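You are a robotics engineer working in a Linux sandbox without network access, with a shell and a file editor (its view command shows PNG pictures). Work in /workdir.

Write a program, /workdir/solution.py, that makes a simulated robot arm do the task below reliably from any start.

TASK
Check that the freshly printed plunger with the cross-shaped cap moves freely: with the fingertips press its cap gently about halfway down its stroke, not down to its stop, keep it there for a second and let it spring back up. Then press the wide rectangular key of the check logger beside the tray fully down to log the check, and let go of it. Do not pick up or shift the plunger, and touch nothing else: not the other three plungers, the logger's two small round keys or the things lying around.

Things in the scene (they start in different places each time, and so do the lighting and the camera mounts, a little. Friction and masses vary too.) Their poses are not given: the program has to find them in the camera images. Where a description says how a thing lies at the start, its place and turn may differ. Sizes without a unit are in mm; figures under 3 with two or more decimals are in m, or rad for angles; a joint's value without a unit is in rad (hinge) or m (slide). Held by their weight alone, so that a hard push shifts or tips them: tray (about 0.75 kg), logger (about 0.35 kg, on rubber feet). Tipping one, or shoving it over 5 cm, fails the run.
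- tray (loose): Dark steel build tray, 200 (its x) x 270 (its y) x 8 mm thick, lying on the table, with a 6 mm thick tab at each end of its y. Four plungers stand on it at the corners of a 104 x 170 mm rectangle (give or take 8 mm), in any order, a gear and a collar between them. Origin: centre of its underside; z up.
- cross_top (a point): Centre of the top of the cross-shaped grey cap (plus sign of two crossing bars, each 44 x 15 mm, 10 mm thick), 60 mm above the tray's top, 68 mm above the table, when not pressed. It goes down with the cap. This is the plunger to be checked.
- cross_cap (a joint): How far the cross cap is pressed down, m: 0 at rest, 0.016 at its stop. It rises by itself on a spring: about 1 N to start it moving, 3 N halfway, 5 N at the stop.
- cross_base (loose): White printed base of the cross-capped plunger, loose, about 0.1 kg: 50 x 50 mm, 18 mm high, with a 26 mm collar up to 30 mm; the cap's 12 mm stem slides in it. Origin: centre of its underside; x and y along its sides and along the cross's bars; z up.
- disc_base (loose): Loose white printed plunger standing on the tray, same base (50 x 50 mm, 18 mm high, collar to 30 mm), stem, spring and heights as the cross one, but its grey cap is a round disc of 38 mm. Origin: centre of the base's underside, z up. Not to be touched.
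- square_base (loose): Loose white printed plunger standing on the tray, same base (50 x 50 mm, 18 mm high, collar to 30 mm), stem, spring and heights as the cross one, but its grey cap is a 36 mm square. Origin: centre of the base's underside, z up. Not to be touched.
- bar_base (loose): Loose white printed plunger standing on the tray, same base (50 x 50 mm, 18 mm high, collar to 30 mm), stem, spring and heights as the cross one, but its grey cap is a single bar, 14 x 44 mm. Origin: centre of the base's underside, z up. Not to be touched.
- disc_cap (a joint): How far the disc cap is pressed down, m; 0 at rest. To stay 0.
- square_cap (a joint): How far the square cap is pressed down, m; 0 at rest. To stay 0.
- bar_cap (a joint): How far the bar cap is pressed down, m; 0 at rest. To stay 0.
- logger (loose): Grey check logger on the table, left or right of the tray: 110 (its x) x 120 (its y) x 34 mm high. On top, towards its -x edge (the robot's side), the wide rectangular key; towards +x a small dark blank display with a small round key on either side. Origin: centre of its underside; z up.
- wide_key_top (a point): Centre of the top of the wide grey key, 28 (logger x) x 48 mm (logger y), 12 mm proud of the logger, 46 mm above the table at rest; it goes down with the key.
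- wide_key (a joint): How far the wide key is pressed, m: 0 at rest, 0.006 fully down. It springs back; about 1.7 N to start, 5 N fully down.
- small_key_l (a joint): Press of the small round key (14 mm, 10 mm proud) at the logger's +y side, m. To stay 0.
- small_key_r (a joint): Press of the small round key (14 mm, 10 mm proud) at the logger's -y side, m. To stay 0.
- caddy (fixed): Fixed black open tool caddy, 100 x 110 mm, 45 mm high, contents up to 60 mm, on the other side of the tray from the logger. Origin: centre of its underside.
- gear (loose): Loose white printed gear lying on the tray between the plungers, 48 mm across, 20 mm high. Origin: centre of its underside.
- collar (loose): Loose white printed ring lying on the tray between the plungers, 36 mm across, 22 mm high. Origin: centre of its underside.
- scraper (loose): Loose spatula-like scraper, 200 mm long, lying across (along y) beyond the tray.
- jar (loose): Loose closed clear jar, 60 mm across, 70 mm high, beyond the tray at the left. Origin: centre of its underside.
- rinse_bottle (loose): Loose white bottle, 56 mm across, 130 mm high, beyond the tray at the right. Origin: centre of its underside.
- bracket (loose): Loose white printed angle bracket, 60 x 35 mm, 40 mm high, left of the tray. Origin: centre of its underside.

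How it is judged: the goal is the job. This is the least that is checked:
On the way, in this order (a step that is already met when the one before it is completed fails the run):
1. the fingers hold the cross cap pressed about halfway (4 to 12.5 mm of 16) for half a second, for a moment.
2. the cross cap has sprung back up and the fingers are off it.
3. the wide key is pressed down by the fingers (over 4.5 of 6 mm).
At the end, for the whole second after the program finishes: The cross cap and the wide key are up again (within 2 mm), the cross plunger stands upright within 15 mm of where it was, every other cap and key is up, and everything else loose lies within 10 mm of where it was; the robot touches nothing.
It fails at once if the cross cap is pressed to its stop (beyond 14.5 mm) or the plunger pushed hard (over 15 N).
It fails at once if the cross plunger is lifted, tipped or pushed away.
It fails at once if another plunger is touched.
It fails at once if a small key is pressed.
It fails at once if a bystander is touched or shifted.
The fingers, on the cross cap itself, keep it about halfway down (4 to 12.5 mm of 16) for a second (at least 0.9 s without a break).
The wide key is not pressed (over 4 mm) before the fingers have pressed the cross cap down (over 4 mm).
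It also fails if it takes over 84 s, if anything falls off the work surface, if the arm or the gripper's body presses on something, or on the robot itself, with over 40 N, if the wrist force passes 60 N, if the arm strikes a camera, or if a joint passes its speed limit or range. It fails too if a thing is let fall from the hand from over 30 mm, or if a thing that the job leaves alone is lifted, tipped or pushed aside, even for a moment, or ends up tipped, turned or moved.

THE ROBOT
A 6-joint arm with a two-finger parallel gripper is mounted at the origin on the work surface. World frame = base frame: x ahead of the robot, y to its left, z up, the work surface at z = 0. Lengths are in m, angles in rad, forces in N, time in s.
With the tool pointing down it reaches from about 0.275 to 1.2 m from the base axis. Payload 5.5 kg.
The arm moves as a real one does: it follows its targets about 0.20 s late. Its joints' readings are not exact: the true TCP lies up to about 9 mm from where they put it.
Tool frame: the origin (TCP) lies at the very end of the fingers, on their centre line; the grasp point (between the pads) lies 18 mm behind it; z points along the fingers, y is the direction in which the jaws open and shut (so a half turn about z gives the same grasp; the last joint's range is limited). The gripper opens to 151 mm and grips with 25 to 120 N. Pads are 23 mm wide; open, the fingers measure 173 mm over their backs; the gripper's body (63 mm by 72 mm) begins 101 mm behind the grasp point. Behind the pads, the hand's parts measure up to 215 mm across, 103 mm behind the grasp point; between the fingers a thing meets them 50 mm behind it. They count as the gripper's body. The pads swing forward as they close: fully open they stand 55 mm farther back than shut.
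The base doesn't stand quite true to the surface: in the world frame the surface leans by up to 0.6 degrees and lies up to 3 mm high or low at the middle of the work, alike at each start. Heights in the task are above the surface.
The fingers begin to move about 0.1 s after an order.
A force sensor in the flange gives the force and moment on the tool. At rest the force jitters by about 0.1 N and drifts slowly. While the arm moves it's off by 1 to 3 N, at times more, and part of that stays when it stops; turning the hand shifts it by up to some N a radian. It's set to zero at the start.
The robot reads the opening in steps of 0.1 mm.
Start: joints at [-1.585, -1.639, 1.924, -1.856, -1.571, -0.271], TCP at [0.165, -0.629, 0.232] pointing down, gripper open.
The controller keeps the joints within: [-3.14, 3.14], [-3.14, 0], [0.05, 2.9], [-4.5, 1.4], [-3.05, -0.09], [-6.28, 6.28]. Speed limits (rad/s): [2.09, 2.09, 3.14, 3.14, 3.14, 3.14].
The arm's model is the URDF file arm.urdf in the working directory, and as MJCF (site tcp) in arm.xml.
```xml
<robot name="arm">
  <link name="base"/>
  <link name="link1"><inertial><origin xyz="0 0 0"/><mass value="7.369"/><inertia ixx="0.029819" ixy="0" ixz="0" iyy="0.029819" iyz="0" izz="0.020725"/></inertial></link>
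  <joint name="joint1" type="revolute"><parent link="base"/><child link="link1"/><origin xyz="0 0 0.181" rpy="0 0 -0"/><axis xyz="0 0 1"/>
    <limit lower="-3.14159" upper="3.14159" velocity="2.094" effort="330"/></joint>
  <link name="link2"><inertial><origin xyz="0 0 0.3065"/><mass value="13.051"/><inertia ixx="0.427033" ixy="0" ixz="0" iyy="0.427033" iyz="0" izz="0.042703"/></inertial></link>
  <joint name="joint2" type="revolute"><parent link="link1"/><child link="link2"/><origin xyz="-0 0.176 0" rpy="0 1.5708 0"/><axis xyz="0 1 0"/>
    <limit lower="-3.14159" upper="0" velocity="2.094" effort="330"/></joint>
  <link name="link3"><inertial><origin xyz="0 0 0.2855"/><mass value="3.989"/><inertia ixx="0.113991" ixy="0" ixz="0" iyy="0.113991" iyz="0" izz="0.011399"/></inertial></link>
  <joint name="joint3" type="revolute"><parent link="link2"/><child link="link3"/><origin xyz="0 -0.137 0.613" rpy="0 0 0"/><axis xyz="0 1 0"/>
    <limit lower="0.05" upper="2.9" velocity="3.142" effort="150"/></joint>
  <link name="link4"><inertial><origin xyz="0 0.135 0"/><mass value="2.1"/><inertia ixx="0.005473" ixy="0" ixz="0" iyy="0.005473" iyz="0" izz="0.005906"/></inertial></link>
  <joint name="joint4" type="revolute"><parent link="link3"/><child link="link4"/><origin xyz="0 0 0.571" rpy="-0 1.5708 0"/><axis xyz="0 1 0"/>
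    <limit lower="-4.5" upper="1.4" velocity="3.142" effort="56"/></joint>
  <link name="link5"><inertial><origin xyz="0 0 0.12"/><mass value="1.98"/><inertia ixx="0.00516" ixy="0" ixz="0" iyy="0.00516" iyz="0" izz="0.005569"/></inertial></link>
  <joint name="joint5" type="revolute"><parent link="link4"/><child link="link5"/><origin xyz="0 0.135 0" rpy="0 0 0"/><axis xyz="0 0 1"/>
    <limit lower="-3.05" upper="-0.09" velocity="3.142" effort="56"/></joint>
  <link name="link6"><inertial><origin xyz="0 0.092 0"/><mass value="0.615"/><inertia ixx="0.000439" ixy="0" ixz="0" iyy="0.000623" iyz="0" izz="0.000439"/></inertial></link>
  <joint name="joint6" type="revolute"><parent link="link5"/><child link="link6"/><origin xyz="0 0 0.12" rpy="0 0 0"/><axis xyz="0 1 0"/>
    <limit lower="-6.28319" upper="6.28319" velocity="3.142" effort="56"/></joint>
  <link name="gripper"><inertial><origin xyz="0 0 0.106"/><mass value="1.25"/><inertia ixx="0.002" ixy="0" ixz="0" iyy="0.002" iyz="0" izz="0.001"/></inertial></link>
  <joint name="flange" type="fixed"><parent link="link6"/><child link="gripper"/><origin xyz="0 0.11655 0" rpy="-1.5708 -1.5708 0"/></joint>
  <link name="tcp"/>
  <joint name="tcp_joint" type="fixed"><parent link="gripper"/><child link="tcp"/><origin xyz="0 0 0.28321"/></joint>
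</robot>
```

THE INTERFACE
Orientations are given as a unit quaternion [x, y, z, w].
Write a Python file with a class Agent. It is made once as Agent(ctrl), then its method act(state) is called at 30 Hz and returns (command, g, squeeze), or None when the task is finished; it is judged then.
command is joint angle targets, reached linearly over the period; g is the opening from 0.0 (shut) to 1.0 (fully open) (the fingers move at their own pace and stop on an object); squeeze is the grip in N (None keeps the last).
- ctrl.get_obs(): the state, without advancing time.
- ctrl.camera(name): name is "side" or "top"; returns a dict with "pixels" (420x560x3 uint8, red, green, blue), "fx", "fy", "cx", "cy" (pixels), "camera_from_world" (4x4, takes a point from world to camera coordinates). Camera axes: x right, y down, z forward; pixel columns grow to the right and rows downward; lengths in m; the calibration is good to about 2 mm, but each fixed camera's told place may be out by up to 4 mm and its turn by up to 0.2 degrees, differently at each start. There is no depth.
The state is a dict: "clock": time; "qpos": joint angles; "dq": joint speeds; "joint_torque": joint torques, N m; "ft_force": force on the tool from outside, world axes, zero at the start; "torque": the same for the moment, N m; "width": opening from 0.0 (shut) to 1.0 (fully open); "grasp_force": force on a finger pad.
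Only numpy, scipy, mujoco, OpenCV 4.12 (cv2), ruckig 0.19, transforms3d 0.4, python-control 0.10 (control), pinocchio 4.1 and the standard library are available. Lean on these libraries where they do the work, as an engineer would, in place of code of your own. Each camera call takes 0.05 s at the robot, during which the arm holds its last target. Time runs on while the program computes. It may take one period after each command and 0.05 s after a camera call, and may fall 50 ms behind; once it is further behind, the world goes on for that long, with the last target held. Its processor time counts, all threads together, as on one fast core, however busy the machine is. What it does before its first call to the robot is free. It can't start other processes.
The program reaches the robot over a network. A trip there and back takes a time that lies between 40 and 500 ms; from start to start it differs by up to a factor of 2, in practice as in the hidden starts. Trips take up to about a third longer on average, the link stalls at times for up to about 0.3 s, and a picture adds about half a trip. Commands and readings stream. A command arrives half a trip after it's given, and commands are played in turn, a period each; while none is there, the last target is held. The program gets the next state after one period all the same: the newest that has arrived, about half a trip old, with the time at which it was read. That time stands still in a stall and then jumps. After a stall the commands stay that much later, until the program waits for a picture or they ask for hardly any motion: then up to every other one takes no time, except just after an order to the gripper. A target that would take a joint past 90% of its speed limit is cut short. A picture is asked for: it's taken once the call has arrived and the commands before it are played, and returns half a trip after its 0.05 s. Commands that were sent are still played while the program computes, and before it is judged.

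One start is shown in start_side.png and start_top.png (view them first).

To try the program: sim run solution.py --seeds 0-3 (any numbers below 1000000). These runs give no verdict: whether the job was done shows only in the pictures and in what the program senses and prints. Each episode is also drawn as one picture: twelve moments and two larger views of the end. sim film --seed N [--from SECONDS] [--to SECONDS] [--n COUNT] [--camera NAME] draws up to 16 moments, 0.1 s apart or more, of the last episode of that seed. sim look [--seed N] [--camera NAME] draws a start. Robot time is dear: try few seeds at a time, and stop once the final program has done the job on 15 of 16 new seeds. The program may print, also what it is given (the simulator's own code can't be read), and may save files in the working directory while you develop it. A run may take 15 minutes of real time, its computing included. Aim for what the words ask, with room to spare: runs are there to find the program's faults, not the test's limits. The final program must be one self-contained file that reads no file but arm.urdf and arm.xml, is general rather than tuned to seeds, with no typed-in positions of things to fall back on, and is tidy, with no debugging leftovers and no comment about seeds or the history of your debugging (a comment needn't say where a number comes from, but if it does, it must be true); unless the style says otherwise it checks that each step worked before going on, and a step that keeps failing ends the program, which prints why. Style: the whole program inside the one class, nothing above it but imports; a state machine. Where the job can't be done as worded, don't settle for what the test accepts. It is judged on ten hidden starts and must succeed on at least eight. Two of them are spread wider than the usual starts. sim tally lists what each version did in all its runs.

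View /workdir/start_side.png

View /workdir/start_top.png

```bash
cd /workdir; ls -la; cat arm.xml; sim --help; nproc
```

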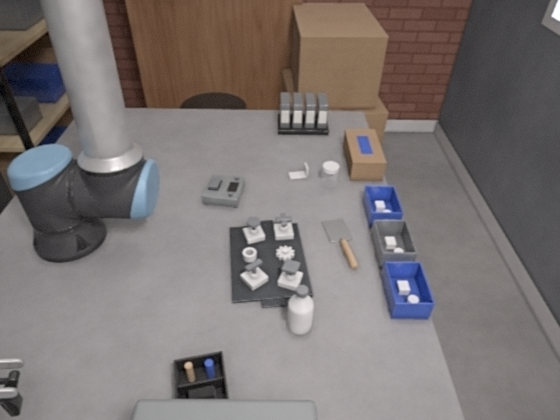

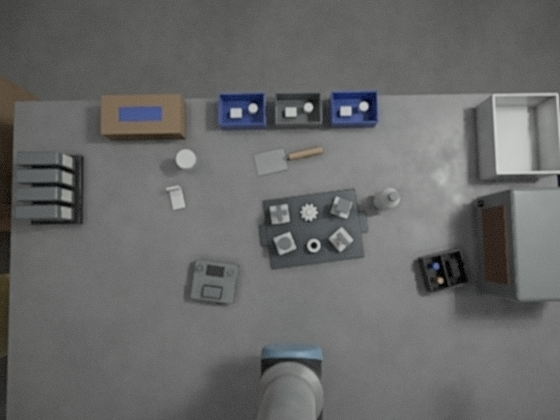

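```text
total 592
drwxr-xr-x  3 agent agent   4096 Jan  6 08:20 .
drwxr-xr-x 23 root  root    4096 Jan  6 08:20 ..
-rw-r--r--  1 agent agent   2863 Jan  1  1970 arm.urdf
-rw-r--r--  1 agent agent   1917 Jan  1  1970 arm.xml
drwxr-xr-x  2 agent agent   4096 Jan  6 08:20 pics
-rw-r--r--  1 agent agent 284417 Jan  1  1970 start_side.png
-rw-r--r--  1 agent agent 297826 Jan  1  1970 start_top.png
<mujoco model="arm">
  <compiler angle="radian" eulerseq="XYZ"/>
  <worldbody>
    <body name="link1" pos="0 0 0.181" euler="0 0 -0">
      <joint name="joint1" axis="0 0 1" range="-3.14159 3.14159" armature="7.42"/>
      <inertial pos="0 0 0" mass="7.369" fullinertia="0.029819 0.029819 0.020725 0 0 0"/>
      <body name="link2" pos="-0 0.176 0" euler="0 1.5708 0">
        <joint name="joint2" axis="0 1 0" range="-3.14159 0" armature="7.43"/>
        <inertial pos="0 0 0.3065" mass="13.051" fullinertia="0.427033 0.427033 0.042703 0 0 0"/>
        <body name="link3" pos="0 -0.137 0.613" euler="0 0 0">
          <joint name="joint3" axis="0 1 0" range="0.05 2.9" armature="2.79"/>
          <inertial pos="0 0 0.2855" mass="3.989" fullinertia="0.113991 0.113991 0.011399 0 0 0"/>
          <body name="link4" pos="0 0 0.571" euler="-0 1.5708 0">
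            <joint name="joint4" axis="0 1 0" range="-4.5 1.4" armature="0.85"/>
            <inertial pos="0 0.135 0" mass="2.1" fullinertia="0.005473 0.005473 0.005906 0 0 0"/>
            <body name="link5" pos="0 0.135 0" euler="0 0 0">
              <joint name="joint5" axis="0 0 1" range="-3.05 -0.09" armature="0.842"/>
              <inertial pos="0 0 0.12" mass="1.98" fullinertia="0.00516 0.00516 0.005569 0 0 0"/>
              <body name="link6" pos="0 0 0.12" euler="0 0 0">
                <joint name="joint6" axis="0 1 0" range="-6.28319 6.28319" armature="0.833"/>
                <inertial pos="0 0.092 0" mass="0.615" fullinertia="0.000439 0.000623 0.000439 0 0 0"/>
                <body name="gripper" pos="0 0.11655 0" euler="-1.5708 -1.5708 0">
                  <inertial pos="0 0 0.106" mass="1.25" diaginertia="0.002 0.002 0.001"/>
                  <site name="tcp" pos="0 0 0.28321"/>
                </body>
              </body>
            </body>
          </body>
        </body>
      </body>
    </body>
  </worldbody>
</mujoco>usage: sim [-h] {run,look,film,tally} ...

positional arguments:
  {run,look,film,tally}

options:
  -h, --help            show this help message and exit
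4
```

```bash
cd /workdir; for c in run look film tally; do sim $c --help; done; ls pics; python -c "
import cv2
for n in ['top','side']:
    im=cv2.imread(f'start_{n}.png'); c=im[170:320,180:400] if n=='top' else im[160:320,180:360]
    cv2.imwrite(f'/tmp/{n}.png',cv2.resize(c,None,fx=6,fy=6,interpolation=cv2.INTER_CUBIC))
"
```

View /tmp/top.png

View /tmp/side.png

```text
usage: sim run [-h] [--seeds SEEDS] [--film] program

positional arguments:
  program

options:
  -h, --help     show this help message and exit
  --seeds SEEDS
  --film
usage: sim look [-h] [--seed SEED] [--camera CAMERA]

options:
  -h, --help       show this help message and exit
  --seed SEED
  --camera CAMERA
usage: sim film [-h] [--seed SEED] [--from START] [--to STOP] [--n N]
                [--camera CAMERA]

options:
  -h, --help       show this help message and exit
  --seed SEED
  --from START
  --to STOP
  --n N
  --camera CAMERA
usage: sim tally [-h] [program]

positional arguments:
  program

options:
  -h, --help  show this help message and exit
```

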